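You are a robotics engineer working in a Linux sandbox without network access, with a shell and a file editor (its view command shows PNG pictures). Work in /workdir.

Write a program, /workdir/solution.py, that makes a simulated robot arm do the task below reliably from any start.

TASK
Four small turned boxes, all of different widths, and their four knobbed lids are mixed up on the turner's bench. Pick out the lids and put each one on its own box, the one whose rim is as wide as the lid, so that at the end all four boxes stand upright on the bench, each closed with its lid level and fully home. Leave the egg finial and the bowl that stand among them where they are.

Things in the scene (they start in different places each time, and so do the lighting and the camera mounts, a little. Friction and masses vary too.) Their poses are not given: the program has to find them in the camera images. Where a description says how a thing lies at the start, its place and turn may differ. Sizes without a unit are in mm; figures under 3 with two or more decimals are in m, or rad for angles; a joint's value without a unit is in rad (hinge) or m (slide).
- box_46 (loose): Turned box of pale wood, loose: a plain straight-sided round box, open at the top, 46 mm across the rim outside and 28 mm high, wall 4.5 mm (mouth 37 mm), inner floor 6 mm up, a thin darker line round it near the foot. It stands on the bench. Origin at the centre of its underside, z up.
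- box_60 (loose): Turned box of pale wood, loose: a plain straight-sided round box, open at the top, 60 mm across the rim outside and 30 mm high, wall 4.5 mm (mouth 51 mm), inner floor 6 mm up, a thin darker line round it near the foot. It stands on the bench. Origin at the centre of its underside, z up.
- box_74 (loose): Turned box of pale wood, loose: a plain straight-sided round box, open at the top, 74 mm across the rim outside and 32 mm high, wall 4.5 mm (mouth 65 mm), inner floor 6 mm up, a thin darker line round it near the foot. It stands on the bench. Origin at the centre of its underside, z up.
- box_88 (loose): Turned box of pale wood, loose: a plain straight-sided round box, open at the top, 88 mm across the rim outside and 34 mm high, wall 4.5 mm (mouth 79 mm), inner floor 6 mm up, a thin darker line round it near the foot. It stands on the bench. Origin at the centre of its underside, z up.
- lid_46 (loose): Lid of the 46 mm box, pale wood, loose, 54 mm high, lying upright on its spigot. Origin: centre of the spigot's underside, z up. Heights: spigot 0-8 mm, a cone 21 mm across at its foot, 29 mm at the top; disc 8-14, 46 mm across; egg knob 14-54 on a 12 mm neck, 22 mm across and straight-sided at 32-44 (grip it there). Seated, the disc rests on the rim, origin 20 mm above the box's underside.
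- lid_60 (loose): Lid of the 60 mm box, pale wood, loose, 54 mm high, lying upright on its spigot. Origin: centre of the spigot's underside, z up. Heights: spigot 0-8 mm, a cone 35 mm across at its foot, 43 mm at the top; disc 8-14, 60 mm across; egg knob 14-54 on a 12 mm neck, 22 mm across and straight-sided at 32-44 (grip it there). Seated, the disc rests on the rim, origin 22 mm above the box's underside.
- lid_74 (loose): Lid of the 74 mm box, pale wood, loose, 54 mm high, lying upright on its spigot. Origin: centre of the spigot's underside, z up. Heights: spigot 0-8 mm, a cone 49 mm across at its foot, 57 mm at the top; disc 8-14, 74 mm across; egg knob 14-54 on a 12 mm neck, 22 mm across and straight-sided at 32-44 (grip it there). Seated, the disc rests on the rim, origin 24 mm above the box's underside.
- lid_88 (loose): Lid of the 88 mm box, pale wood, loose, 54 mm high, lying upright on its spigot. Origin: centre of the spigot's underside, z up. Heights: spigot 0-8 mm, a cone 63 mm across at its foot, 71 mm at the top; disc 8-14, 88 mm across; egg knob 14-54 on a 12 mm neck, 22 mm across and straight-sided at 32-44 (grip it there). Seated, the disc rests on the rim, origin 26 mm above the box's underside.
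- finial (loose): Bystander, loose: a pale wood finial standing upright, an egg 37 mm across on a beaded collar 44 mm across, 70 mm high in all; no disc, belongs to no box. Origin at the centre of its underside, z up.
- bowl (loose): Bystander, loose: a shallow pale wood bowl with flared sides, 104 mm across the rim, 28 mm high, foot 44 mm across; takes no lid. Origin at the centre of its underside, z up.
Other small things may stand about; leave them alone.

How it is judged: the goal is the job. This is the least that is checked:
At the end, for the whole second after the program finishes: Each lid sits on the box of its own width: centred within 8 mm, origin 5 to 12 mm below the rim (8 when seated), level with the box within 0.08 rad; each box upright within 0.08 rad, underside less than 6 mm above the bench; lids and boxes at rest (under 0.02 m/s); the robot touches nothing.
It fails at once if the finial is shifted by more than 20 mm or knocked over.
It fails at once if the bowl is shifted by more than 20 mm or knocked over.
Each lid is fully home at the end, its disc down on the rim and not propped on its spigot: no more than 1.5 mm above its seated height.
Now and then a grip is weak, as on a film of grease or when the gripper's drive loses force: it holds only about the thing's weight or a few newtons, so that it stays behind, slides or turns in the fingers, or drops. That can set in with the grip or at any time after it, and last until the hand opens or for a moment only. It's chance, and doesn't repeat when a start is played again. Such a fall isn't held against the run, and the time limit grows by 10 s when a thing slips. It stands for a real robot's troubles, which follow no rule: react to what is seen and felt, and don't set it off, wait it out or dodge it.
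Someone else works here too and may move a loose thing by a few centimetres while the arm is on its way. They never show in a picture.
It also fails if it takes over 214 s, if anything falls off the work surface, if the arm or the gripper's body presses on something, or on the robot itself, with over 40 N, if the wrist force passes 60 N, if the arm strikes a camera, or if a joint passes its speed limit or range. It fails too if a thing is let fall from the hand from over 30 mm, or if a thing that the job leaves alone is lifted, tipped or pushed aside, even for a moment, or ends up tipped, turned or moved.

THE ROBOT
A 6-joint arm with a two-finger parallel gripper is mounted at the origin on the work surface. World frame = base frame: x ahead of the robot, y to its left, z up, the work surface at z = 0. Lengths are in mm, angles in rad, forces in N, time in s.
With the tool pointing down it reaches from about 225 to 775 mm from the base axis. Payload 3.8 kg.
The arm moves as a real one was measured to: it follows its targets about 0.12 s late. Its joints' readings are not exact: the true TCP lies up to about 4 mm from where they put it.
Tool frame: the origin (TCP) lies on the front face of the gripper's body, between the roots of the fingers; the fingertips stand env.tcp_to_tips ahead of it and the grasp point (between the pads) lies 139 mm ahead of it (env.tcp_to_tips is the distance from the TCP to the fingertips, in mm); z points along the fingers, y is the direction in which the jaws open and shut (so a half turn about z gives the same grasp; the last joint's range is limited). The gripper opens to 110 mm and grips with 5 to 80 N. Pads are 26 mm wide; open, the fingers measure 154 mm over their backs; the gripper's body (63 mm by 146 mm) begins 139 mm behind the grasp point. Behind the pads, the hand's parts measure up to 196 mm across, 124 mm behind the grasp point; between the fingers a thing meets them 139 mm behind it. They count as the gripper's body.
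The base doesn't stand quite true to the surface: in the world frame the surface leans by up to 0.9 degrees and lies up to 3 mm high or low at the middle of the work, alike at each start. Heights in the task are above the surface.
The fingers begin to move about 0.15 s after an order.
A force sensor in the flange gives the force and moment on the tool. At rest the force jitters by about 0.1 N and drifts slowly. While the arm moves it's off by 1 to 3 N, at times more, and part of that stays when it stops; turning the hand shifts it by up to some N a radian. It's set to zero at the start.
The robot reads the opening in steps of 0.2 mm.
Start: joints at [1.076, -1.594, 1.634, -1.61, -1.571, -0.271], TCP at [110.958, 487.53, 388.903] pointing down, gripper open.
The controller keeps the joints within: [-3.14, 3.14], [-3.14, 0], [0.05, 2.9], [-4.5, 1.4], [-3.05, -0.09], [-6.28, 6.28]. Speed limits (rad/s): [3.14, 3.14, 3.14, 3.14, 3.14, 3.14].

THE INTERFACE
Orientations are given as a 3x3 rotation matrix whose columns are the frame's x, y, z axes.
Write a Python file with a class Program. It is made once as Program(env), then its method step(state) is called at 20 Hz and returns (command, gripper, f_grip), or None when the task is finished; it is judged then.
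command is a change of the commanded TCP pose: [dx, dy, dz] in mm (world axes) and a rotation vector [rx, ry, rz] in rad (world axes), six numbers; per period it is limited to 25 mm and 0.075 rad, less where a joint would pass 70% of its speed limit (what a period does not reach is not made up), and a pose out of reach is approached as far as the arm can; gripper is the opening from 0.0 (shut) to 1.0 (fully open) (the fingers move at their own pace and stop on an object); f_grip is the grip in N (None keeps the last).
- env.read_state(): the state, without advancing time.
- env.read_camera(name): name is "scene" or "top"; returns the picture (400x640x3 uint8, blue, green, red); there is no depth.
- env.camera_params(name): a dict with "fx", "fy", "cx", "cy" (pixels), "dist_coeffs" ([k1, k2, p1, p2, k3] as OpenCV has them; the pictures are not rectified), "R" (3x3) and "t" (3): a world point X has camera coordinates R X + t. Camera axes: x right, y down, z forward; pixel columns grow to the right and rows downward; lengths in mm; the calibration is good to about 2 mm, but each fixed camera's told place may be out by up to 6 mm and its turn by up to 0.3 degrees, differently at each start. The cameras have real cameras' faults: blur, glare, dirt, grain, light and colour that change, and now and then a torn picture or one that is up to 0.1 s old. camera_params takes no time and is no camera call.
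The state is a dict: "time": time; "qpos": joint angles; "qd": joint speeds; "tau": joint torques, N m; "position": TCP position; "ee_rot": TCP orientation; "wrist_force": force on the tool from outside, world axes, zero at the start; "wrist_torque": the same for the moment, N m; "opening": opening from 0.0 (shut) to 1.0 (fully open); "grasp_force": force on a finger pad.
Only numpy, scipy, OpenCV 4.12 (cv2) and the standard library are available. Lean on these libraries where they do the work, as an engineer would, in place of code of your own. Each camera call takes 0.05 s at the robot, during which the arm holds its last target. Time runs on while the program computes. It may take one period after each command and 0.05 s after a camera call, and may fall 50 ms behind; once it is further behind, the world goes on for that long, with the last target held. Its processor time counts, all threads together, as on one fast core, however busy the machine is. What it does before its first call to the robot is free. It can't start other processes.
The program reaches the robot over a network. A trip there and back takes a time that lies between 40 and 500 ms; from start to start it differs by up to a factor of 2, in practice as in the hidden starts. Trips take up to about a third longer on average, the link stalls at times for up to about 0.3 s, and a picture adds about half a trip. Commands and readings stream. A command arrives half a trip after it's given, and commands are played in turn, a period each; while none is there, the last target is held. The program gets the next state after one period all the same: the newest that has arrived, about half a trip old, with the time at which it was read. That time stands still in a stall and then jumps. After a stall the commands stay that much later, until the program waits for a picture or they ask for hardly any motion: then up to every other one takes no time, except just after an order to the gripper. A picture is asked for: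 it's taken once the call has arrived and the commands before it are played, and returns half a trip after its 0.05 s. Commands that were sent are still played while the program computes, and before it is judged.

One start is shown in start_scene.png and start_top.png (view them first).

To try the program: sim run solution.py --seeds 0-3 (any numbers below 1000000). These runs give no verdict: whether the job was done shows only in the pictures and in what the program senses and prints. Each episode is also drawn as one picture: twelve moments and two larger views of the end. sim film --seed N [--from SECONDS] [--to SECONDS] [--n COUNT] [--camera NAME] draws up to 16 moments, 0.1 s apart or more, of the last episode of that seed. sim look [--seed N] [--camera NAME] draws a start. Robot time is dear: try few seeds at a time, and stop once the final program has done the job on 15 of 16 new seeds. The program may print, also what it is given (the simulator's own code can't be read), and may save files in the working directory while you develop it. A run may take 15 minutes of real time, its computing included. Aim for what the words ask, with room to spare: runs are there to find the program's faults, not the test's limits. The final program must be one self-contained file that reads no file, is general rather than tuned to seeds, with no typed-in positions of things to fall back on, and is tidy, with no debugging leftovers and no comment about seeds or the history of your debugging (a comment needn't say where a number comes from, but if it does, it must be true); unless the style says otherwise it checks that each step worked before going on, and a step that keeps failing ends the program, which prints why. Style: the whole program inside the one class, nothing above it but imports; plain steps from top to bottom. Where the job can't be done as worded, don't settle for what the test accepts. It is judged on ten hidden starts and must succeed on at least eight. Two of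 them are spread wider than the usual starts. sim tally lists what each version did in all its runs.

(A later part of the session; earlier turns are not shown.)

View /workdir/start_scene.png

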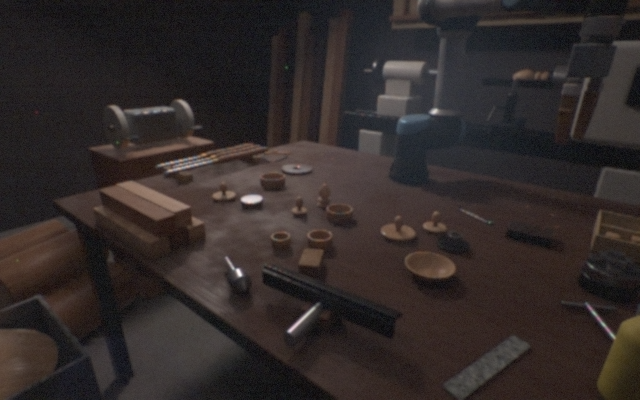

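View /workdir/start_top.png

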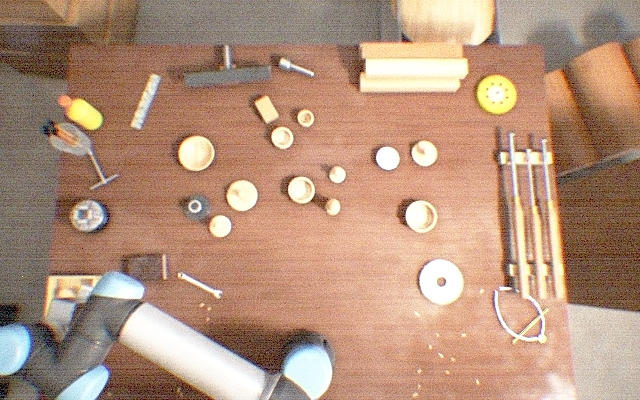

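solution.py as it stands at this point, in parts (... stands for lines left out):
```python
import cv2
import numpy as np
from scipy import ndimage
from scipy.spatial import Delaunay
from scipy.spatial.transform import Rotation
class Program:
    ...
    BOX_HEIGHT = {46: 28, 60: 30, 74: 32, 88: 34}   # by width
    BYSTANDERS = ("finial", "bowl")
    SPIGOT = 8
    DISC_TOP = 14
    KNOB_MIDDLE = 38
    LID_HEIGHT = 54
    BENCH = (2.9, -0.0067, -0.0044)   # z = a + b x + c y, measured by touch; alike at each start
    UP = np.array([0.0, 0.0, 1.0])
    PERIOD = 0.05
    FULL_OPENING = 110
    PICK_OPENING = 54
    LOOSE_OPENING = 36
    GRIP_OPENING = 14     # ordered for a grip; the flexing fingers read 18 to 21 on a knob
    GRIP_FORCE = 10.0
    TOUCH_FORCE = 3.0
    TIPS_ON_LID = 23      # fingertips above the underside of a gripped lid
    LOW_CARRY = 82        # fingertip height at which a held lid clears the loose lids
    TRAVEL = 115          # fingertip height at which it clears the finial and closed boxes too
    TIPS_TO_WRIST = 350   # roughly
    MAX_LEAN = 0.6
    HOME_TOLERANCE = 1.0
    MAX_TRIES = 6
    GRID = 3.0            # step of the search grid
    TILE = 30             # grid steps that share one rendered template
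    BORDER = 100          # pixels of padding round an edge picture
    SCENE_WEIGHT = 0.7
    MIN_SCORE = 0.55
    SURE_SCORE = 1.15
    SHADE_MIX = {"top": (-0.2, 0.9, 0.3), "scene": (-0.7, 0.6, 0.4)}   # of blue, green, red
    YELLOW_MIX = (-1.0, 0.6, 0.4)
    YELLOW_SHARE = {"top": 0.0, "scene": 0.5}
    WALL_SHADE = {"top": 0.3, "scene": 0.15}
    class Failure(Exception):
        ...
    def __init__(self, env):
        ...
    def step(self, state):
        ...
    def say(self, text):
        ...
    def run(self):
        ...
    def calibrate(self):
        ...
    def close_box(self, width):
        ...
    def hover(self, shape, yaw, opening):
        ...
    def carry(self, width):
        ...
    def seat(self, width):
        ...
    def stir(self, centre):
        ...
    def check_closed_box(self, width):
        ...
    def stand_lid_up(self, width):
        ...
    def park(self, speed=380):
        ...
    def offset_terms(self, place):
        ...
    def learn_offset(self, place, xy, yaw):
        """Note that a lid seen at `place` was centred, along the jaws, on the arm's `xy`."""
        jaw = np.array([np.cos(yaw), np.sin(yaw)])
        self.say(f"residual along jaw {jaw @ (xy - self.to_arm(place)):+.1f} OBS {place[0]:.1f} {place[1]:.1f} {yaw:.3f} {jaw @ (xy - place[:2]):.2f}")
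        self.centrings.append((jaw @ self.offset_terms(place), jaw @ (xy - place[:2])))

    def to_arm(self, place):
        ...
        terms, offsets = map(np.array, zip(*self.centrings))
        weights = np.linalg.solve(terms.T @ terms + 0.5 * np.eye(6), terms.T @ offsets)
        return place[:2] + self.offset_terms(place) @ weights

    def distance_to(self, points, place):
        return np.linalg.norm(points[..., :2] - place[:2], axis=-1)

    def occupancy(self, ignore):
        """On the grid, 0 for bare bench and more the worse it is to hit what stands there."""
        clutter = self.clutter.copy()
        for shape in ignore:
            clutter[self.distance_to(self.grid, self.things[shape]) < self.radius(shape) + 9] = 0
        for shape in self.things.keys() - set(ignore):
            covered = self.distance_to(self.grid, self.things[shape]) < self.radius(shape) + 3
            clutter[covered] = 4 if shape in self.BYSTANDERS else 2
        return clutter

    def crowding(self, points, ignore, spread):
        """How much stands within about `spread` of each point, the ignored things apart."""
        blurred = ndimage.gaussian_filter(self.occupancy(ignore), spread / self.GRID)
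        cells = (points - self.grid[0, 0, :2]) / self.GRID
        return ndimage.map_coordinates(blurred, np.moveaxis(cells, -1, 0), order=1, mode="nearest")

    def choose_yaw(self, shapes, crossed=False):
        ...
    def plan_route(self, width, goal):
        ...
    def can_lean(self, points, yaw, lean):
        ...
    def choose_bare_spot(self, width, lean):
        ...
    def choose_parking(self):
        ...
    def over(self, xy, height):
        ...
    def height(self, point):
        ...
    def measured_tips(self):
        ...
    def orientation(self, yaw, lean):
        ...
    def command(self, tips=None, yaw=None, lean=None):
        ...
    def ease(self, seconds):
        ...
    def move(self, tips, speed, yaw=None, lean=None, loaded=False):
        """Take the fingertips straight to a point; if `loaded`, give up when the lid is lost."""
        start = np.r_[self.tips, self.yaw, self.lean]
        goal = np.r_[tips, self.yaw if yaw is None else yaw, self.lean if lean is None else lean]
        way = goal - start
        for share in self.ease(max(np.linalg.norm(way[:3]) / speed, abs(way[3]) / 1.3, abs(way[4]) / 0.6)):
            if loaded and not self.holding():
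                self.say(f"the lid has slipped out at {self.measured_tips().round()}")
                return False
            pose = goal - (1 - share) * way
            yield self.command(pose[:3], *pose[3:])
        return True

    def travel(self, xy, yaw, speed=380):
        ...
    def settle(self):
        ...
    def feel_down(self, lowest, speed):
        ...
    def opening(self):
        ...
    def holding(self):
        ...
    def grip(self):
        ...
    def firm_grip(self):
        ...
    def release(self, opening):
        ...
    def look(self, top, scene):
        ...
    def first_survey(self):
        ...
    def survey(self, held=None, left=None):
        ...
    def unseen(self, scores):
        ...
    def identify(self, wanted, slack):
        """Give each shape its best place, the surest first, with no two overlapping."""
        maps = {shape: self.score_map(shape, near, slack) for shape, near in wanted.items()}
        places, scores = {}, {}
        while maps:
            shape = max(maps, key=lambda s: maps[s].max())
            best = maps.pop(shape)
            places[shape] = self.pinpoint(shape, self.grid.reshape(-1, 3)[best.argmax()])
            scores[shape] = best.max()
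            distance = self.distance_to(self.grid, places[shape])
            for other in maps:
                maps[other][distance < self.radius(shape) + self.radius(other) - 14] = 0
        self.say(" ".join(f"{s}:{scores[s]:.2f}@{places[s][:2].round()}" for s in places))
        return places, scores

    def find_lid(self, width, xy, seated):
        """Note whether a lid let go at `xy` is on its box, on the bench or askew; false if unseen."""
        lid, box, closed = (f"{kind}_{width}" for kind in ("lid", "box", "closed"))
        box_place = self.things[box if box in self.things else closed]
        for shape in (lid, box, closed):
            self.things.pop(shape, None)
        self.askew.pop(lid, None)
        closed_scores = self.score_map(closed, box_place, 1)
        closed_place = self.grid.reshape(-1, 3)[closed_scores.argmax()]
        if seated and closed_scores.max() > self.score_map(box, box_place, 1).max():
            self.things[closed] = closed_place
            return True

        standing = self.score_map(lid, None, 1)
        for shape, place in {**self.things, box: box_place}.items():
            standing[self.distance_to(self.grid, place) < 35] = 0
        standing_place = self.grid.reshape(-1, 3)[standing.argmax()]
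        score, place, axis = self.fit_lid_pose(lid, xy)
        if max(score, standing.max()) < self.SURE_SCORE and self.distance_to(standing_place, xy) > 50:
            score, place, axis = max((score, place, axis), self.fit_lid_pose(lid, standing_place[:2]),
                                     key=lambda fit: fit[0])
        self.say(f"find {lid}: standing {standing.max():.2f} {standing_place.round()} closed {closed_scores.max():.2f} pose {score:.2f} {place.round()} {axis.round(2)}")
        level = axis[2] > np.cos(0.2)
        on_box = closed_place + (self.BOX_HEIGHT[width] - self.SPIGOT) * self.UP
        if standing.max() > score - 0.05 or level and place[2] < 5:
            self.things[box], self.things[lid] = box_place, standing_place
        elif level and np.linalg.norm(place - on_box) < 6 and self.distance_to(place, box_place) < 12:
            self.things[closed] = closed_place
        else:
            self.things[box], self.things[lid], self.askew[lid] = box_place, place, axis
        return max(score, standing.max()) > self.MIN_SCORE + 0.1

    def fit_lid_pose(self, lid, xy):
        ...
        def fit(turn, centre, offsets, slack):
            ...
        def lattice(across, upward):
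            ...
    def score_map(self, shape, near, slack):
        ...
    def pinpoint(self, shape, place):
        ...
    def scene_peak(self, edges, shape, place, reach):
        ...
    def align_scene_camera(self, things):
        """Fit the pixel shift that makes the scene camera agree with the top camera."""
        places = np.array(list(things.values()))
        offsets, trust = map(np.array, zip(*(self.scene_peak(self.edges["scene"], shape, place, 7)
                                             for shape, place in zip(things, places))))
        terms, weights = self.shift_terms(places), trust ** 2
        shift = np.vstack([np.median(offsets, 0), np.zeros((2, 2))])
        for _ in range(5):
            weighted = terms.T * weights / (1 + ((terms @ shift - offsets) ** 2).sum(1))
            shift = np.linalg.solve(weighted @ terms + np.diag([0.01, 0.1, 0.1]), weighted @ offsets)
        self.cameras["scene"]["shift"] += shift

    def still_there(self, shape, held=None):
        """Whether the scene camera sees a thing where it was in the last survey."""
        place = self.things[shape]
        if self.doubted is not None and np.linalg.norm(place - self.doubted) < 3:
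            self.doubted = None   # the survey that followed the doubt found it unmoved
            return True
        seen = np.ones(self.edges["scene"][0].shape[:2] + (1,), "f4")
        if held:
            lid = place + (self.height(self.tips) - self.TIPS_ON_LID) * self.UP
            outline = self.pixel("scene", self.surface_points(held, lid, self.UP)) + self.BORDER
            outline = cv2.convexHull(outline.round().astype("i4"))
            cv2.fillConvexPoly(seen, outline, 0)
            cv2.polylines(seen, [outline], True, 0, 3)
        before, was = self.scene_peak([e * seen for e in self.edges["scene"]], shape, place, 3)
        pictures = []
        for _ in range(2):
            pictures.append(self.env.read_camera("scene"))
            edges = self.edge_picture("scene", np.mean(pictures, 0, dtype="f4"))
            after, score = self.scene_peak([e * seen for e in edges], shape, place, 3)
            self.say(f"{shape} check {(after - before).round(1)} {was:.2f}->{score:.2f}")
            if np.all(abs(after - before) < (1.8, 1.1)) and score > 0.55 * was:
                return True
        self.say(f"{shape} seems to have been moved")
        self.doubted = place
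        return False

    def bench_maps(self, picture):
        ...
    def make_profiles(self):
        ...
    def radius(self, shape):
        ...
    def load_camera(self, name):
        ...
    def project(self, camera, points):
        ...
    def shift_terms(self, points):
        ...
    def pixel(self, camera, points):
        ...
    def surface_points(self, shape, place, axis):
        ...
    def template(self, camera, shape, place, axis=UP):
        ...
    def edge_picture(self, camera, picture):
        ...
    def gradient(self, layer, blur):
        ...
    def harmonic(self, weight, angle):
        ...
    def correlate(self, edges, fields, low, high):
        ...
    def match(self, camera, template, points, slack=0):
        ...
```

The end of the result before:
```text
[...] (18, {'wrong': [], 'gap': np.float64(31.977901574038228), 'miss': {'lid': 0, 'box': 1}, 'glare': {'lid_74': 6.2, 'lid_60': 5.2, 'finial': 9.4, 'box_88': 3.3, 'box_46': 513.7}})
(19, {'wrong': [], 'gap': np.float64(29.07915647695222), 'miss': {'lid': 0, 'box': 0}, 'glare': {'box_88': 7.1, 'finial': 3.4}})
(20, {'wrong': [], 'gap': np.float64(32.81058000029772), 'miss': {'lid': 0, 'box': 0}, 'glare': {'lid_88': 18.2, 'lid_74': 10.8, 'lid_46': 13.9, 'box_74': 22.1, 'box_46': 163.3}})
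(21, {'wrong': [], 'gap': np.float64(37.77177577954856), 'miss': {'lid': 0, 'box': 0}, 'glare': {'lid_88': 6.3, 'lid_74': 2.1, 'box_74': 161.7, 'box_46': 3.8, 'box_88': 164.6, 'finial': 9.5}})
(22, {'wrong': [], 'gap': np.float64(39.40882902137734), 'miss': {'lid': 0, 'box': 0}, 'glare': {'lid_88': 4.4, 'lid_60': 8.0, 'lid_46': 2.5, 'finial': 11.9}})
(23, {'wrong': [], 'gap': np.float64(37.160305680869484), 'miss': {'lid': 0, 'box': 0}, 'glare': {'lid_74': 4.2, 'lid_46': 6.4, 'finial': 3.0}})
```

```bash
cd /workdir; python3 - <<'E'
import re
s=open('solution.py').read()
for key in ('f"again ','residual along jaw','f"route ','f"grip {','" ".join(f"{s}:','f"find {lid}',' check {(after'):
    s,n=re.subn(r'(?m)^ *self\.say\(.*'+re.escape(key)+r'.*\n','',s) if not key.startswith(('f"','" "')) else re.subn(r'(?m)^ *self\.say\('+re.escape(key)+r'.*\n','',s)
    print(key,n)
s=re.sub(r'self\.say\(f"\{lid\} lies askew.*','self.say(f"{lid} lies askew; standing it up on the bench")',s)
s=s.replace('self.say(f"the lid has slipped out at {self.measured_tips().round()}")','self.say("the lid has slipped out of the fingers")')
s=s.replace("""        terms, weights = self.shift_terms(places), trust ** 2
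""","""        terms, weights = self.shift_terms(places), trust ** 2 * (1.02 - self.sample(self.glare, places))
""")
s=s.replace("""        blurred = ndimage.gaussian_filter(self.occupancy(ignore), spread / self.GRID)
        cells = (points - self.grid[0, 0, :2]) / self.GRID
        return ndimage.map_coordinates(blurred, np.moveaxis(cells, -1, 0), order=1, mode="nearest")
""","""        return self.sample(ndimage.gaussian_filter(self.occupancy(ignore), spread / self.GRID), points)
""").replace("    def occupancy(self",'''    def sample(self, layer, points):
        cells = (points[..., :2] - self.grid[0, 0, :2]) / self.GRID
        return ndimage.map_coordinates(layer, np.moveaxis(cells, -1, 0), order=1, mode="nearest")

    def occupancy(self''')
open('solution.py','w').write(s)
E
awk 'length>110{print FILENAME": "FNR": "length}' solution.py; cat solution.py | sed -n 1,300p
```

```bash
cd /workdir; sed -n '300,$p' solution.py | head -c 29000
```

```text
f"again  1
residual along jaw 1
f"route  1
f"grip { 1
" ".join(f"{s}: 1
f"find {lid} 1
 check {(after 1
solution.py: 423: 112
solution.py: 537: 116
import cv2
import numpy as np
from scipy import ndimage
from scipy.spatial import Delaunay
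from scipy.spatial.transform import Rotation


class Program:
    """Closes four turned boxes with their lids.

    Things are found by matching the edges of their known profiles in both cameras. Their
    places are kept in the top camera's frame, and the step from there to the arm's frame is
    learnt from lids that the jaws have centred. Steps that move the arm are generators that
    yield one command a period. Lengths are in mm and heights are above the bench.
    """

    BOX_HEIGHT = {46: 28, 60: 30, 74: 32, 88: 34}   # by width
    BYSTANDERS = ("finial", "bowl")
    SPIGOT = 8
    DISC_TOP = 14
    KNOB_MIDDLE = 38
    LID_HEIGHT = 54
    BENCH = (2.9, -0.0067, -0.0044)   # z = a + b x + c y, measured by touch; alike at each start
    UP = np.array([0.0, 0.0, 1.0])

    PERIOD = 0.05
    FULL_OPENING = 110
    PICK_OPENING = 54
    LOOSE_OPENING = 36
    GRIP_OPENING = 14     # ordered for a grip; the flexing fingers read 18 to 21 on a knob
    GRIP_FORCE = 10.0
    TOUCH_FORCE = 3.0
    TIPS_ON_LID = 23      # fingertips above the underside of a gripped lid
    LOW_CARRY = 82        # fingertip height at which a held lid clears the loose lids
    TRAVEL = 115          # fingertip height at which it clears the finial and closed boxes too
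    TIPS_TO_WRIST = 350   # roughly
    MAX_LEAN = 0.6
    HOME_TOLERANCE = 1.0
    MAX_TRIES = 6

    GRID = 3.0            # step of the search grid
    TILE = 30             # grid steps that share one rendered template
    BORDER = 100          # pixels of padding round an edge picture
    SCENE_WEIGHT = 0.7
    MIN_SCORE = 0.55
    SURE_SCORE = 1.15
    SHADE_MIX = {"top": (-0.2, 0.9, 0.3), "scene": (-0.7, 0.6, 0.4)}   # of blue, green, red
    YELLOW_MIX = (-1.0, 0.6, 0.4)
    YELLOW_SHARE = {"top": 0.0, "scene": 0.5}
    WALL_SHADE = {"top": 0.3, "scene": 0.15}

    class Failure(Exception):
        """The job cannot go on."""

    def __init__(self, env):
        self.env = env
        self.cameras = {name: self.load_camera(name) for name in ("top", "scene")}
        self.profiles = self.make_profiles()
        xs = 150 + self.GRID * np.arange(7 * self.TILE)
        ys = self.GRID * (np.arange(14 * self.TILE) - 7 * self.TILE)
        self.grid = np.stack(np.meshgrid(xs, ys, [0.0], indexing="ij"), -1)[:, :, 0]
        self.tiles = [np.s_[i:i + self.TILE, j:j + self.TILE]
                      for i in range(0, len(xs), self.TILE) for j in range(0, len(ys), self.TILE)
                      if 240 < np.linalg.norm(self.grid[i, j, :2] + 45) < 830]
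        self.templates = {(camera, shape): [self.template(camera, shape, self.grid[t].mean((0, 1)))
                                            for t in self.tiles]
                          for camera in self.cameras for shape in self.profiles}
        self.things = {}          # shape -> place of its origin
        self.askew = {}           # lid that does not stand on the bench -> its axis
        self.home = set()         # widths whose lid has been felt to be fully home
        self.doubted = None       # place of the last thing that seemed to have been moved
        self.centrings = []       # equations for the step from the top camera to the arm
        self.jaws = self.FULL_OPENING
        self.script = self.run()

    def step(self, state):
        self.state = state
        try:
            command = next(self.script, None)
        except self.Failure as failure:
            print("Stopped:", failure)
            return None
        if command is None:
            return None
        return command, self.jaws / self.FULL_OPENING, self.GRIP_FORCE

    def say(self, text):
        print(f"{self.state['time']:6.1f} s  {text}")

    # ------------------------------------------------------------------ the job

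    def run(self):
        self.tips = self.measured_tips()
        self.yaw = self.first_yaw = np.arctan2(*self.state["ee_rot"][1::-1, 1])
        self.lean = 0.0
        self.first_survey()
        yield from self.calibrate()

        tries = dict.fromkeys(self.BOX_HEIGHT, 0)
        while len(self.home) < len(self.BOX_HEIGHT):
            width = max(set(self.BOX_HEIGHT) - self.home, key=lambda w: (tries[w], w))
            tries[width] += 1
            if tries[width] > self.MAX_TRIES:
                raise self.Failure(f"lid {width} is not home after {self.MAX_TRIES} tries")
            if f"lid_{width}" in self.askew:
                yield from self.stand_lid_up(width)
            elif f"closed_{width}" in self.things:
                yield from self.check_closed_box(width)
            else:
                yield from self.close_box(width)
        self.say("all four boxes are closed")

    def calibrate(self):
        """Centre a wide lid with two crossed grips, then see where the camera puts it."""
        middle = np.mean(list(self.things.values()), axis=0)
        lid = min(("lid_74", "lid_88"), key=lambda s: np.linalg.norm(self.things[s] - middle))
        for _ in range(3):
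            place = self.things[lid]
            first = self.choose_yaw([lid], crossed=True)
            yaws = (first, first + np.copysign(np.pi / 2, self.first_yaw - first))
            in_a_row = 0
            if (yield from self.hover(lid, first, self.PICK_OPENING + 10)):
                for yaw in yaws * 2:
                    yield from self.move(self.over(place[:2], self.TIPS_ON_LID), 70, yaw)
                    in_a_row = in_a_row + 1 if (yield from self.grip()) else 0
                    yield from self.release(self.PICK_OPENING)
                    if in_a_row == 2:
                        break
            yield from self.park()
            self.survey()
            if in_a_row == 2 and np.linalg.norm(self.things[lid] - place) < 25:
                for yaw in yaws:
                    self.learn_offset(self.things[lid], place[:2], yaw)
                return
        raise self.Failure(f"could not centre {lid} between the jaws")

    def close_box(self, width):
        """Pick a lid up, carry it to its box, seat it and look at the result."""
        lid, box = f"lid_{width}", f"box_{width}"
        if not (yield from self.hover(lid, self.choose_yaw([lid, box]), self.PICK_OPENING)):
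            yield from self.park()
            self.survey()
            return
        yield from self.move(self.over(self.tips[:2], self.TIPS_ON_LID), 70)
        seated = ((yield from self.firm_grip()) and (yield from self.carry(width))
                  and (yield from self.seat(width)))
        left_at = self.tips[:2] if self.holding() else self.measured_tips()[:2]
        yield from self.release(self.LOOSE_OPENING)
        yield from self.park()
        self.survey(left=(width, left_at, seated))
        if seated and f"closed_{width}" in self.things:
            self.learn_offset(self.things[f"closed_{width}"], left_at, self.yaw)
            self.home.add(width)
            self.say(f"box {width} is closed")

    def hover(self, shape, yaw, opening):
        """Stop just over a knob; true if the thing is still where it was surveyed."""
        xy = self.to_arm(self.things[shape])
        self.jaws = opening
        yield from self.travel(xy, yaw)
        yield from self.move(self.over(xy, self.profiles[shape][-1, 1] + 18), 200)
        yield from self.settle()
        return self.still_there(shape)

    def carry(self, width):
        """Bring the held lid over its box, following the box if it has been moved."""
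        box = f"box_{width}"
        for _ in range(3):
            corners, height = self.plan_route(width, self.to_arm(self.things[box]))
            for xy, speed in [(self.tips[:2], 80)] + [(corner, 160) for corner in corners]:
                if not (yield from self.move(self.over(xy, height), speed, loaded=True)):
                    return False
            yield from self.settle()
            there = self.still_there(box, held=f"lid_{width}")
            yield self.command()
            if there or not self.holding():
                return self.holding()
            yield from self.park(160)
            self.survey(held=width)
        raise self.Failure(f"{box} keeps moving")

    def seat(self, width):
        """Lower the held lid until it bears; true if it at once bears at the seated height."""
        xy = self.tips[:2]
        seated = self.BOX_HEIGHT[width] - self.SPIGOT + self.TIPS_ON_LID
        if not (yield from self.move(self.over(xy, seated + 11), 50, loaded=True)):
            return False
        height = yield from self.feel_down(seated - 2, 7)
        self.say(f"lid {width} bears {height - seated:+.1f} mm from seated")
        if abs(height - seated) < self.HOME_TOLERANCE:
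            return self.holding()
        for _ in range(2):   # it is propped on its spigot, or it has slid in the fingers
            if height > seated + self.HOME_TOLERANCE:
                yield from self.stir(self.over(xy, height + 1.5))
                height = yield from self.feel_down(seated - 2, 7)
        return False

    def stir(self, centre):
        """Circle the spigot in the mouth, which nudges the box in under the lid."""
        yield from self.move(centre, 20)
        for phase in np.linspace(0, 1, 36):
            radius, angle = 4.0 * min(1, 6 * phase, 6 * (1 - phase)), 3.5 * np.pi * phase
            yield self.command(centre + radius * np.array([np.cos(angle), np.sin(angle), 0]))

    def check_closed_box(self, width):
        """Press on the disc of a lid that looks seated, to feel whether it is fully home."""
        closed, lid = f"closed_{width}", f"lid_{width}"
        seat = self.BOX_HEIGHT[width] - self.SPIGOT
        disc = seat + self.DISC_TOP
        if not (yield from self.hover(closed, self.choose_yaw([closed]), self.LOOSE_OPENING)):
            yield from self.park()
            self.survey()
            return
        yield from self.move(self.over(self.tips[:2], disc + 11), 60)
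        height = yield from self.feel_down(disc - 2, 4)
        yield from self.move(self.over(self.tips[:2], self.TRAVEL), 120)
        self.say(f"disc {width} is {height - disc:+.1f} mm from seated")
        if -np.inf < height - disc < self.HOME_TOLERANCE:
            self.home.add(width)
            self.say(f"box {width} is closed")
        else:
            place = self.things[f"box_{width}"] = self.things.pop(closed)
            self.things[lid], self.askew[lid] = place + seat * self.UP, self.UP

    def stand_lid_up(self, width):
        """Take a lid that lies askew by its knob and set it down on bare bench."""
        lid = f"lid_{width}"
        axis = self.askew[lid]
        knob = self.things[lid] + self.KNOB_MIDDLE * axis
        knob = self.over(self.to_arm(knob), knob[2])
        tilt = np.arccos(axis[2])
        yaw = self.choose_yaw([lid])
        if tilt > 0.15:
            yaw = self.first_yaw + (np.arctan2(axis[1], axis[0]) - self.first_yaw) % np.pi - np.pi / 2
        tilt = np.arctan2(axis @ (np.sin(yaw), -np.cos(yaw), 0), axis[2])   # about the jaw axis
        lean = np.clip(tilt, -self.MAX_LEAN, self.MAX_LEAN)
        if not self.can_lean(knob, yaw, lean):
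            lean = 0.0
        back = -self.orientation(yaw, lean).apply(self.UP)
        depth = min(15, (self.height(knob) - 3 - 13 * abs(np.sin(lean))) / back[2])
        self.say(f"{lid} lies askew; standing it up on the bench")

        self.jaws = self.PICK_OPENING
        yield from self.travel((knob + 60 * back)[:2], yaw)
        yield from self.move(self.tips, 100, lean=lean)
        yield from self.move(knob + 40 * back, 120)
        yield from self.settle()
        yield from self.move(knob - depth * back, 40)
        if (yield from self.firm_grip()):
            last_lean = np.clip(lean - tilt, -self.MAX_LEAN, self.MAX_LEAN)
            spot = self.choose_bare_spot(width, last_lean)
            rest = abs(tilt - lean + last_lean)
            radii, heights = self.profiles[lid].T
            hang = np.max((self.KNOB_MIDDLE - heights) * np.cos(rest) + radii * np.sin(rest))
            down = hang - depth * np.cos(last_lean)
            if ((yield from self.move(self.over(self.tips[:2], self.TRAVEL), 80, loaded=True))
                    and (yield from self.move(self.over(spot, self.TRAVEL), 160, lean=last_lean, loaded=True))
                    and (yield from self.move(self.over(spot, down + 12), 70, loaded=True))):
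                yield from self.feel_down(down - 5, 7)
        left_at = self.measured_tips()[:2]
        yield from self.release(self.PICK_OPENING)
        yield from self.move(self.tips - 40 * self.orientation(self.yaw, self.lean).apply(self.UP), 80)
        yield from self.park()
        self.survey(left=(width, left_at, False))

    def park(self, speed=380):
        """Rise and withdraw to where the hand hides nothing from the cameras."""
        yield from self.move(self.over(self.tips[:2], max(self.TRAVEL, self.height(self.tips))), 150)
        if self.lean:
            yield from self.move(self.tips, 100, lean=0.0)
        yield from self.travel(self.choose_parking(), self.yaw, speed)
        yield from self.settle()

    # ------------------------------------------------------------------ planning

    def offset_terms(self, place):
        """Shift, scale, turn and shear of the arm's frame, each scaled by its likely size."""
        x, y = (place[:2] - (500, 0)) / 400
        return np.array([[6, 0, 1.5 * x, -1.5 * y, 0.8 * x, 0.8 * y],
                         [0, 6, 1.5 * y, 1.5 * x, -0.8 * y, 0.8 * x]])

    def learn_offset(self, place, xy, yaw):
        """Note that a lid seen at `place` was centred, along the jaws, on the arm's `xy`."""
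        jaw = np.array([np.cos(yaw), np.sin(yaw)])
        self.centrings.append((jaw @ self.offset_terms(place), jaw @ (xy - place[:2])))

    def to_arm(self, place):
        """Where the arm has to go in x and y to be over a place that the top camera saw."""
        if not self.centrings:
            return place[:2]
        terms, offsets = map(np.array, zip(*self.centrings))
        weights = np.linalg.solve(terms.T @ terms + 0.5 * np.eye(6), terms.T @ offsets)
        return place[:2] + self.offset_terms(place) @ weights

    def distance_to(self, points, place):
        return np.linalg.norm(points[..., :2] - place[:2], axis=-1)

    def sample(self, layer, points):
        cells = (points[..., :2] - self.grid[0, 0, :2]) / self.GRID
        return ndimage.map_coordinates(layer, np.moveaxis(cells, -1, 0), order=1, mode="nearest")
```

```text
        return ndimage.map_coordinates(layer, np.moveaxis(cells, -1, 0), order=1, mode="nearest")

    def occupancy(self, ignore):
        """On the grid, 0 for bare bench and more the worse it is to hit what stands there."""
        clutter = self.clutter.copy()
        for shape in ignore:
            clutter[self.distance_to(self.grid, self.things[shape]) < self.radius(shape) + 9] = 0
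        for shape in self.things.keys() - set(ignore):
            covered = self.distance_to(self.grid, self.things[shape]) < self.radius(shape) + 3
            clutter[covered] = 4 if shape in self.BYSTANDERS else 2
        return clutter

    def crowding(self, points, ignore, spread):
        """How much stands within about `spread` of each point, the ignored things apart."""
        return self.sample(ndimage.gaussian_filter(self.occupancy(ignore), spread / self.GRID), points)

    def choose_yaw(self, shapes, crossed=False):
        """The jaw direction that leaves the fingers most room at the given things."""
        yaws = self.first_yaw + np.radians(np.arange(-100, 101, 10))
        turns = np.arange(0, 2 * np.pi, np.pi / 2 if crossed else np.pi)
        finger = np.array([out + 1j * side for out in (34, 48) for side in (-13, 0, 13)])
        spots = np.exp(1j * (yaws[:, None] + turns))[..., None] * finger
        spots = np.stack([spots.real, spots.imag], -1).reshape(len(yaws), -1, 2)
        points = np.concatenate([self.things[shape][:2] + spots for shape in shapes], axis=1)
        cost = self.crowding(points, shapes, 6).sum(1) + 0.1 * abs(yaws - self.yaw)
        return yaws[cost.argmin()]

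    def plan_route(self, width, goal):
        """Corners and fingertip height of a way that keeps a carried lid low over bare bench."""
        start = self.tips[:2]
        corners = np.vstack([(start + goal) / 2, self.grid[::8, ::8, :2].reshape(-1, 2)])[:, None]
        share = np.linspace(0, 1, 30)[:, None]
        legs = np.stack([start + share * (corners - start), corners + share * (goal - corners)], 1)
        lengths = np.linalg.norm(legs[:, :, -1] - legs[:, :, 0], axis=-1)
        crowd = self.crowding(legs, (f"lid_{width}", f"box_{width}"), width / 4 + 8).mean(2)
        high = np.full(len(corners), False)
        for shape, place in self.things.items():
            if shape == "finial" or shape.startswith("closed"):
                gaps = self.distance_to(legs, self.over(self.to_arm(place), 0)) - width / 2 - 19
                wanted = np.clip(min(gaps[0, 0, 0], gaps[0, 1, -1]) - 2, 12, 35)
                high |= gaps.min((1, 2)) < wanted
        cost = (lengths * (1 + 8 * crowd)).sum(1) + 300 * high
        cost[1:] += 40
        reach = np.linalg.norm(legs, axis=-1)
        cost[(reach.min((1, 2)) < 245) | (reach[:, 0, -1] > 740)] += 1e4
        best = cost.argmin()
        return [corners[best, 0], goal] if best else [goal], self.TRAVEL if high[best] else self.LOW_CARRY

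    def can_lean(self, points, yaw, lean):
        """Whether the wrist stays clear of the base, and in reach, with the hand leant there."""
        wrists = points - self.TIPS_TO_WRIST * self.orientation(yaw, lean).apply(self.UP)
        reach = np.linalg.norm(wrists[..., :2], axis=-1)
        return (reach > 320) & (reach < 740)

    def choose_bare_spot(self, width, lean):
        """A nearby place among the things with room for a lid and the leaning fingers."""
        bare = ndimage.median_filter(self.occupancy([]), 3) < 0.5
        room = self.GRID * ndimage.distance_transform_edt(bare)
        merit = np.minimum(room, width / 2 + 45) - 0.03 * self.distance_to(self.grid, self.tips)
        inside = self.work_area.find_simplex(self.grid[..., :2]) >= 0
        merit[~(inside & self.can_lean(self.grid, self.yaw, lean))] = -np.inf
        return self.grid.reshape(-1, 3)[merit.argmax(), :2]

    def choose_parking(self):
        """The nearest spot close to the base where the hand hides nothing from above."""
        angles = np.radians(np.arange(-100, 101, 10))
        spots = 265 * np.c_[np.cos(angles), np.sin(angles)]
        eye = self.cameras["top"]["eye"]
        shadows = eye[:2] + 1.35 * (spots - eye[:2])
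        gaps = [self.distance_to(shadows, place) - self.radius(shape) for shape, place in self.things.items()]
        gaps.append(self.distance_to(shadows, self.tips) - 60)
        cost = self.distance_to(spots, self.tips) + 10 * np.maximum(0, 150 - np.min(gaps, axis=0))
        return spots[cost.argmin()]

    # ------------------------------------------------------------------ arm and gripper

    def over(self, xy, height):
        return np.r_[xy, np.dot(self.BENCH, (1, *xy)) + height]

    def height(self, point):
        return point[2] - self.over(point[:2], 0)[2]

    def measured_tips(self):
        return self.state["position"] + self.env.tcp_to_tips * self.state["ee_rot"][:, 2]

    def orientation(self, yaw, lean):
        """Fingers down with the jaws along `yaw`, then leant about the jaw axis."""
        return Rotation.from_euler("xz", [np.pi, yaw + np.pi / 2]) * Rotation.from_euler("y", lean)

    def command(self, tips=None, yaw=None, lean=None):
        """The command that takes the fingertips' target to a new pose; what is not given stays."""
        old_tips, old = self.tips, self.orientation(self.yaw, self.lean)
        self.tips = self.tips if tips is None else tips
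        self.yaw = self.yaw if yaw is None else yaw
        self.lean = self.lean if lean is None else lean
        new = self.orientation(self.yaw, self.lean)
        swing = self.env.tcp_to_tips * (new.apply(self.UP) - old.apply(self.UP))
        return np.r_[self.tips - old_tips - swing, (new * old.inv()).as_rotvec()]

    def ease(self, seconds):
        """Shares of a move, one a period, with a gentle start and stop."""
        done = np.convolve(np.ones(int(seconds / self.PERIOD) + 1), np.hanning(8)[1:-1]).cumsum()
        return done / done[-1]

    def move(self, tips, speed, yaw=None, lean=None, loaded=False):
        """Take the fingertips straight to a point; if `loaded`, give up when the lid is lost."""
        start = np.r_[self.tips, self.yaw, self.lean]
        goal = np.r_[tips, self.yaw if yaw is None else yaw, self.lean if lean is None else lean]
        way = goal - start
        for share in self.ease(max(np.linalg.norm(way[:3]) / speed, abs(way[3]) / 1.3, abs(way[4]) / 0.6)):
            if loaded and not self.holding():
                self.say("the lid has slipped out of the fingers")
                return False
            pose = goal - (1 - share) * way
            yield self.command(pose[:3], *pose[3:])
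        return True

    def travel(self, xy, yaw, speed=380):
        """Swing round the base to a place, at travel height."""
        start, goal = (np.array([np.hypot(*p[:2]), np.arctan2(p[1], p[0]), p[2], turn])
                       for p, turn in ((self.tips, self.yaw), (self.over(xy, self.TRAVEL), yaw)))
        out, swing, rise, turn = goal - start
        length = np.linalg.norm([out, swing * max(start[0], goal[0]), rise])
        for share in self.ease(max(length / speed, abs(swing) / 1.2, abs(turn) / 1.2, abs(turn - swing) / 1.4)):
            reach, angle, z, turn = start + share * (goal - start)
            yield self.command(np.array([reach * np.cos(angle), reach * np.sin(angle), z]), turn)

    def settle(self):
        """Wait until the arm is at its target, making up any motion that the controller cut."""
        for _ in range(3):
            for _ in range(40):
                yield self.command()
                error = np.linalg.norm(self.measured_tips() - self.tips)
                if error < 0.5:
                    return
            if error < 3:   # the arm gives a little where it presses
                return
            wanted = self.orientation(self.yaw, self.lean)
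            shift = self.tips - self.env.tcp_to_tips * wanted.apply(self.UP) - self.state["position"]
            turn = (wanted * Rotation.from_matrix(self.state["ee_rot"]).inv()).as_rotvec()
            for share in np.diff(self.ease(error / 100), prepend=0):
                yield share * np.r_[shift, turn]
        raise self.Failure(f"the arm does not reach {self.tips.round()}")

    def feel_down(self, lowest, speed):
        """Creep down; the fingertip height at which something bears, or -inf if nothing does."""
        yield from self.settle()
        rest = []
        for _ in range(3):
            yield self.command()
            rest.append(self.state["wrist_force"][2])
        patience = 24
        while self.state["wrist_force"][2] < np.mean(rest) + self.TOUCH_FORCE:
            drop = min(speed * self.PERIOD, self.height(self.tips) - lowest)
            patience -= drop < 0.01
            if not patience:
                return -np.inf
            yield self.command(self.tips - drop * self.UP)
        return self.height(self.measured_tips())

    def opening(self):
        return self.state["opening"] * self.FULL_OPENING

    def holding(self):
        blocked = self.opening() > self.GRIP_OPENING + 1.5 or self.state["grasp_force"] > 0.5
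        return blocked and self.opening() < self.GRIP_OPENING + 13

    def grip(self):
        """Close gently until the fingers stand still; true if they are on a knob."""
        while self.jaws > self.GRIP_OPENING:
            self.jaws = max(self.GRIP_OPENING, self.jaws - 3)
            yield self.command()
        openings = []
        for _ in range(40):
            now = self.state["time"]
            yield self.command()
            if self.state["time"] > now:
                openings.append(self.opening())
            if len(openings) > 5 and np.ptp(openings[-6:]) < 0.3 and openings[-1] < self.LOOSE_OPENING - 6:
                break
        return self.holding()

    def firm_grip(self):
        """Grip a knob, and take hold afresh if the pads feel too little force."""
        for _ in range(4):
            if not (yield from self.grip()):
                self.say("missed the knob")
                return False
            if self.state["grasp_force"] > 0.85 * self.GRIP_FORCE:
                return True
            self.say("the grip is weak")
            yield from self.release(self.LOOSE_OPENING)
        return False

    def release(self, opening):
        for _ in range(50):
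            self.jaws = min(opening, self.jaws + 5)
            yield self.command()
            if self.jaws == opening and self.opening() > self.LOOSE_OPENING - 4:
                return
        raise self.Failure("the gripper does not open")

    # ------------------------------------------------------------------ seeing

    def look(self, top, scene):
        """Take so many pictures with each camera, average them and find their edges."""
        means = {camera: np.mean([self.env.read_camera(camera) for _ in range(count)], 0, dtype="f4")
                 for camera, count in (("top", top), ("scene", scene))}
        self.edges = {camera: self.edge_picture(camera, means[camera]) for camera in means}
        self.clutter, self.glare = self.bench_maps(means["top"])
        self.state = self.env.read_state()

    def first_survey(self):
        """Search the whole bench, aligning the cameras on the plainest things first."""
        plain = [f"lid_{width}" for width in self.BOX_HEIGHT] + ["bowl"]
        others = [f"box_{width}" for width in self.BOX_HEIGHT] + ["finial"]
        for frames in (3, 5, 5):
            self.look(frames, frames)
            places, scores = self.identify(dict.fromkeys(plain), slack=4)
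            self.align_scene_camera(places)
            sure = {shape: place for shape, place in places.items() if scores[shape] > self.SURE_SCORE}
            self.things, scores = self.identify(dict.fromkeys(plain + others) | sure, slack=1)
            missing = self.unseen(scores)
            if not missing:
                self.align_scene_camera(self.things)
                self.work_area = Delaunay([place[:2] for place in self.things.values()])
                return
        raise self.Failure(f"cannot find {', '.join(missing)}")

    def survey(self, held=None, left=None):
        """Find each thing again; `left` tells of a lid just let go: width, where, if seated."""
        for frames in (1, 3, 3):
            self.look(frames + 1, frames)
            if left and not self.find_lid(*left):
                missing = [f"lid_{left[0]}"]
                continue
            wanted = {shape: place for shape, place in self.things.items() if shape != f"lid_{held}"
                      and all(self.distance_to(place, self.things[lid]) > self.radius(shape) + self.radius(lid) - 10
                              for lid in self.askew)}
            places, scores = self.identify(wanted, slack=1)
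            missing = self.unseen(scores)
            if not missing:
                shifted = {s for s in places if np.linalg.norm(places[s] - self.things[s]) > 5}
                self.home = {width for width in self.home if f"closed_{width}" not in shifted}
                self.things.update(places)
                return
        raise self.Failure(f"cannot find {', '.join(missing)}")

    def unseen(self, scores):
        return [s for s in scores if scores[s] < self.MIN_SCORE and s not in self.BYSTANDERS]

    def identify(self, wanted, slack):
        """Give each shape its best place, the surest first, with no two overlapping."""
        maps = {shape: self.score_map(shape, near, slack) for shape, near in wanted.items()}
        places, scores = {}, {}
        while maps:
            shape = max(maps, key=lambda s: maps[s].max())
            best = maps.pop(shape)
            places[shape] = self.pinpoint(shape, self.grid.reshape(-1, 3)[best.argmax()])
            scores[shape] = best.max()
            distance = self.distance_to(self.grid, places[shape])
            for other in maps:
                maps[other][distance < self.radius(shape) + self.radius(other) - 14] = 0
        return places, scores

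    def find_lid(self, width, xy, seated):
        """Note whether a lid let go at `xy` is on its box, on the bench or askew; false if unseen."""
        lid, box, closed = (f"{kind}_{width}" for kind in ("lid", "box", "closed"))
        box_place = self.things[box if box in self.things else closed]
        for shape in (lid, box, closed):
            self.things.pop(shape, None)
        self.askew.pop(lid, None)
        closed_scores = self.score_map(closed, box_place, 1)
        closed_place = self.grid.reshape(-1, 3)[closed_scores.argmax()]
        if seated and closed_scores.max() > self.score_map(box, box_place, 1).max():
            self.things[closed] = closed_place
            return True

        standing = self.score_map(lid, None, 1)
        for shape, place in {**self.things, box: box_place}.items():
            standing[self.distance_to(self.grid, place) < 35] = 0
        standing_place = self.grid.reshape(-1, 3)[standing.argmax()]
        score, place, axis = self.fit_lid_pose(lid, xy)
        if max(score, standing.max()) < self.SURE_SCORE and self.distance_to(standing_place, xy) > 50:
            score, place, axis = max((score, place, axis), self.fit_lid_pose(lid, standing_place[:2]),
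                                     key=lambda fit: fit[0])
        level = axis[2] > np.cos(0.2)
        on_box = closed_place + (self.BOX_HEIGHT[width] - self.SPIGOT) * self.UP
        if standing.max() > score - 0.05 or level and place[2] < 5:
            self.things[box], self.things[lid] = box_place, standing_place
        elif level and np.linalg.norm(place - on_box) < 6 and self.distance_to(place, box_place) < 12:
            self.things[closed] = closed_place
        else:
            self.things[box], self.things[lid], self.askew[lid] = box_place, place, axis
        return max(score, standing.max()) > self.MIN_SCORE + 0.1

    def fit_lid_pose(self, lid, xy):
        """Score, place and axis of a lid that lies in any way within 60 mm of `xy`."""
        radii, heights = self.profiles[lid].T

        def fit(turn, centre, offsets, slack):
            axis = Rotation.from_rotvec([*turn, 0]).apply(self.UP)
            lowest = np.max(radii * np.hypot(*axis[:2]) - heights * axis[2])
            if centre is None:
                centre = np.r_[xy, lowest] + self.DISC_TOP * axis
            origin = centre - self.DISC_TOP * axis
            points = origin + offsets
            top, scene = (self.match(camera, self.template(camera, lid, origin, axis), points, pixels)
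                          for camera, pixels in (("top", 0), ("scene", slack)))
            scores = (top + self.SCENE_WEIGHT * scene) * (points[..., 2] > lowest - 3)
            for shape, place in self.things.items():
                if not shape.startswith(("box", "bowl")):
                    scores[self.distance_to(points, place) < 35] = 0
            best = scores.argmax()
            return scores.flat[best], turn, centre + offsets.reshape(-1, 3)[best], axis

        def lattice(across, upward):
            return np.stack(np.meshgrid(across, across, upward), -1).reshape(len(across), -1, 3)

        on_its_side = np.pi / 2 + np.arctan((self.radius(lid) - 11) / 31)
        turns = [tilt * np.array([np.cos(a), np.sin(a)])
                 for tilt, count in ((0, 1), (0.3, 6), (0.6, 10), (1.0, 10), (on_its_side, 16))
                 for a in np.arange(count) * 2 * np.pi / count]
        wide, fine = lattice(np.arange(-60, 61, 3), np.arange(0, 40, 4)), lattice(*[np.arange(-5, 6)] * 2)
        coarse = sorted((fit(turn, None, wide, 1) for turn in turns), key=lambda f: -f[0])
        refined = []
        for _, turn, centre, _ in coarse[:3]:
            best = fit(turn, centre, fine, 0)
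            for step in (0.15, 0.15, 0.08, 0.04):
                best = max([best] + [fit(best[1] + step * np.array(way), best[2], fine, 0)
                                     for way in ((1, 0), (-1, 0), (0, 1), (0, -1))], key=lambda f: f[0])
            refined.append(best)
        score, _, centre, axis = max(refined, key=lambda f: f[0])
        return score, centre - self.DISC_TOP * axis, axis

    def score_map(self, shape, near, slack):
        """How well a shape fits at each grid point: everywhere, or round its last place."""
        scores = np.zeros(self.grid.shape[:2], "f4")
        allowed = np.full(scores.shape, True) if near is None else self.distance_to(self.grid, near) < 70
        for i, tile in enumerate(self.tiles):
            if allowed[tile].any():
                top, scene = (self.match(camera, self.templates[camera, shape][i], self.grid[tile], pixels)
                              for camera, pixels in (("top", 0), ("scene", slack)))
                top += 0.5 * self.glare[tile] * (0.8 - top)   # glare speaks neither for nor against
                scores[tile] = (top + self.SCENE_WEIGHT * scene) * allowed[tile]
        return scores

    def pinpoint(self, shape, place):
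        """Refine a place to a fraction of a pixel, mainly by the top camera."""
        steps = np.arange(-6, 6.1, 0.25)
        points = place + np.stack(np.meshgrid(steps, steps, [0.0]), -1)[:, :, 0]
        top, scene = (self.match(camera, self.template(camera, shape, place), points)
                      for camera in ("top", "scene"))
        return points.reshape(-1, 3)[(top + 0.15 * scene).argmax()]

    def scene_peak(self, edges, shape, place, reach):
        """The pixel offset at which a shape fits best in the scene camera, and its score."""
        template, anchor = self.template("scene", shape, place)
        corner = self.pixel("scene", place) - anchor + self.BORDER
        origin = np.round(corner).astype(int) - reach
        scores = self.correlate(edges, template, origin, origin + 2 * reach + 1)
        scores = cv2.resize(scores, None, fx=5, fy=5, interpolation=cv2.INTER_CUBIC)
        _, best, _, spot = cv2.minMaxLoc(scores)
        return origin + (np.array(spot) - 2) / 5 - corner, best

    def align_scene_camera(self, things):
        """Fit the pixel shift that makes the scene camera agree with the top camera."""
        places = np.array(list(things.values()))
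        offsets, trust = map(np.array, zip(*(self.scene_peak(self.edges["scene"], shape, place, 7)
                                             for shape, place in zip(things, places))))
        terms, weights = self.shift_terms(places), trust ** 2 * (1.02 - self.sample(self.glare, places))
        shift = np.vstack([np.median(offsets, 0), np.zeros((2, 2))])
        for _ in range(5):
            weighted = terms.T * weights / (1 + ((terms @ shift - offsets) ** 2).sum(1))
            shift = np.linalg.solve(weighted @ terms + np.diag([0.01, 0.1, 0.1]), weighted @ offsets)
        self.cameras["scene"]["shift"] += shift

    def still_there(self, shape, held=None):
        """Whether the scene camera sees a thing where it was in the last survey."""
        place = self.things[shape]
        if self.doubted is not None and np.linalg.norm(place - self.doubted) < 3:
            self.doubted = None   # the survey that followed the doubt found it unmoved
            return True
        seen = np.ones(self.edges["scene"][0].shape[:2] + (1,), "f4")
        if held:
            lid = place + (self.height(self.tips) - self.TIPS_ON_LID) * self.UP
            outline = self.pixel("scene", self.surface_points(held, lid, self.UP)) + self.BORDER
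            outline = cv2.convexHull(outline.round().astype("i4"))
            cv2.fillConvexPoly(seen, outline, 0)
            cv2.polylines(seen, [outline], True, 0, 3)
        before, was = self.scene_peak([e * seen for e in self.edges["scene"]], shape, place, 3)
        pictures = []
        for _ in range(2):
            pictures.append(self.env.read_camera("scene"))
            edges = self.edge_picture("scene", np.mean(pictures, 0, dtype="f4"))
            after, score = self.scene_peak([e * seen for e in edges], shape, place, 3)
            if np.all(abs(after - before) < (1.8, 1.1)) and score > 0.55 * was:
                return True
        self.say(f"{shape} seems to have been moved")
        self.doubted = place
        return False

    def bench_maps(self, picture):
        """On the grid, from 0 to 1: how unlike bare bench a spot looks, and how washed out."""
        bench = cv2.medianBlur(picture.astype("u1"), 51)
        contrast = np.linalg.norm(cv2.GaussianBlur(picture, (0, 0), 1.2) - bench, axis=2)
        clutter = np.clip(contrast / 40 - 0.6, 0, 1)
        glare = cv2.GaussianBlur((bench[..., 1] > 248).astype("f4"), (0, 0), 7)
        pixels = self.pixel("top", self.grid + 20 * self.UP).astype("f4")
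        return [cv2.remap(layer, pixels, None, cv2.INTER_LINEAR) for layer in (clutter, glare)]

    # ------------------------------------------------------------------ shape matching

    def make_profiles(self):
        """Outlines (radius, height) of the turned things, from the underside round to the top."""
        profiles = {
            "finial": [(0, 0), (22, 0), (22, 7), (14, 12), (19, 18), (11, 25), (17, 34),
                       (18.5, 44), (16, 56), (9, 66), (0, 70)],
            "bowl": [(0, 0), (22, 0), (40, 12), (52, 27), (52, 28), (48, 28), (36, 14), (20, 6), (0, 5)]}
        for width, height in self.BOX_HEIGHT.items():
            r = width / 2
            crown = [(r, 14), (6, 14), (6, 21), (11, 31), (11, 44), (7, 51), (0, 54)]
            profiles[f"box_{width}"] = [(0, 0), (r, 0), (r, height), (r - 4.5, height), (r - 4.5, 6), (0, 6)]
            profiles[f"lid_{width}"] = [(0, 0), (r - 12.5, 0), (r - 8.5, 8), (r, 8)] + crown
            profiles[f"closed_{width}"] = [(0, 0), (r, 0)] + [(a, z + height - self.SPIGOT) for a, z in crown]
        return {shape: np.array(profile, float) for shape, profile in profiles.items()}

    def radius(self, shape):
        return self.profiles[shape][:, 0].max()

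    def load_camera(self, name):
        p = self.env.camera_params(name)
        rotation, translation = np.array(p["R"], float), np.array(p["t"], float)
        return {"K": np.array([[p["fx"], 0, p["cx"]], [0, p["fy"], p["cy"]], [0, 0, 1]]),
                "dist": np.array(p["dist_coeffs"], float), "R": rotation, "t": translation,
                "eye": -rotation.T @ translation, "shift": np.zeros((3, 2))}

    def project(self, camera, points):
        c = self.cameras[camera]
        rays = points @ c["R"].T + c["t"]
        rays = rays[..., :2] / rays[..., 2:]
        r2 = (rays ** 2).sum(-1, keepdims=True)
        k1, k2, _, _, k3 = c["dist"]
        return rays * (1 + r2 * (k1 + r2 * (k2 + r2 * k3))) * np.diag(c["K"])[:2] + c["K"][:2, 2]

    def shift_terms(self, points):
        return np.concatenate([np.ones_like(points[..., :1]), (points[..., :2] - (500, 0)) / 400], -1)

    def pixel(self, camera, points):
        return self.project(camera, points) + self.shift_terms(points) @ self.cameras[camera]["shift"]

    def surface_points(self, shape, place, axis):
        radii, heights = self.profiles[shape].T[..., None, None]
        angles = np.linspace(0, 2 * np.pi, 24)
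        ring = np.c_[np.cos(angles), np.sin(angles)] @ np.linalg.svd(axis[None])[2][1:]
        return (place + radii * ring + heights * axis).reshape(-1, 3)

    def template(self, camera, shape, place, axis=UP):
        """Ray-cast a shape; returns its edge template and the pixel of its origin in that."""
        c, profile = self.cameras[camera], self.profiles[shape]
        outline = self.project(camera, self.surface_points(shape, place, axis))
        low, high = np.floor(outline.min(0)) - 3, np.ceil(outline.max(0)) + 4
        pixels = np.stack(np.meshgrid(*(np.arange(a, b, 0.5) - 0.25 for a, b in zip(low, high))), -1)
        rays = cv2.undistortPoints(pixels.reshape(-1, 1, 2), c["K"], c["dist"])
        rays = cv2.convertPointsToHomogeneous(rays).reshape(*pixels.shape[:2], 3) @ c["R"]
        eye = c["eye"] - place
        eye_z, ray_z = eye @ axis, rays @ axis
        ee, er, rr = eye @ eye - eye_z ** 2, rays @ eye - eye_z * ray_z, (rays ** 2).sum(2) - ray_z ** 2
        depth, shade = np.full(ray_z.shape, np.inf), np.zeros(ray_z.shape)
        for (r0, z0), (r1, z1) in zip(profile[:-1], profile[1:]):
            z1 += 0.01 * (z0 == z1)   # a flat ring is taken as a very flat cone
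            slope = (r1 - r0) / (z1 - z0)
            r_eye = r0 + slope * (eye_z - z0)
            a, b = rr - (slope * ray_z) ** 2, er - r_eye * slope * ray_z
            with np.errstate(invalid="ignore", divide="ignore"):
                root = np.sqrt(b * b - a * (ee - r_eye ** 2))
                distances = (root - b) / a, (-root - b) / a
            along, outward = np.array([r0 - r1, z1 - z0]) / np.hypot(r1 - r0, z1 - z0)
            light = 0.5 if shape.startswith("box") and r0 < self.radius(shape) else 1.0
            for distance in distances:
                z = eye_z + distance * ray_z
                hit = (distance < depth) & ((z - z0) * (z - z1) <= 0)
                radial = eye + distance[hit, None] * rays[hit] - z[hit, None] * axis
                upward = along * axis[2] + outward * radial[:, 2] / (np.linalg.norm(radial, axis=1) + 1e-9)
                depth[hit] = distance[hit]
                shade[hit] = light * np.interp(upward, (0, 1), (self.WALL_SHADE[camera], 1))
        layers = np.dstack([shade, np.isfinite(depth) * (0.6 + 0.4 * shade)]).astype("f4")
        layers = cv2.resize(layers, None, fx=0.5, fy=0.5, interpolation=cv2.INTER_AREA)
        share = self.YELLOW_SHARE[camera]
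        strength, angle = self.gradient(layers[..., 0], 0.6)
        fields = [self.harmonic(strength * (1 - share) / 2 / strength.sum(), k * angle) for k in (1, 3)]
        if share:
            strength, angle = self.gradient(layers[..., 1], 1.0)
            fields.append(self.harmonic(strength * share / strength.sum(), angle))
        return fields, self.project(camera, place) - low

    def edge_picture(self, camera, picture):
        """Edge directions of a picture, weighted by how clear of the noise they stand."""
        fields = []
        for mix, blur, orders in ((self.SHADE_MIX[camera], 0.65, (1, 3)), (self.YELLOW_MIX, 1.2, (1,))):
            strength, angle = self.gradient(picture @ np.float32(mix), blur)
            noise = 2 * np.median(strength[130:300, 160:480]) + 0.25
            fields += [self.harmonic(strength / np.hypot(strength, noise), k * angle) for k in orders]
        return [cv2.copyMakeBorder(field, *[self.BORDER] * 4, cv2.BORDER_CONSTANT) for field in fields]

    def gradient(self, layer, blur):
        layer = cv2.GaussianBlur(layer, (0, 0), blur)
        return cv2.cartToPolar(cv2.Scharr(layer, -1, 1, 0) / 32, cv2.Scharr(layer, -1, 0, 1) / 32)

    def harmonic(self, weight, angle):
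        return cv2.merge(cv2.polarToCart(weight.astype("f4"), angle))

    def correlate(self, edges, fields, low, high):
        """Scores for template corners from pixel `low` up to, not including, `high`."""
        rows, columns = fields[0].shape[:2]
        w
```

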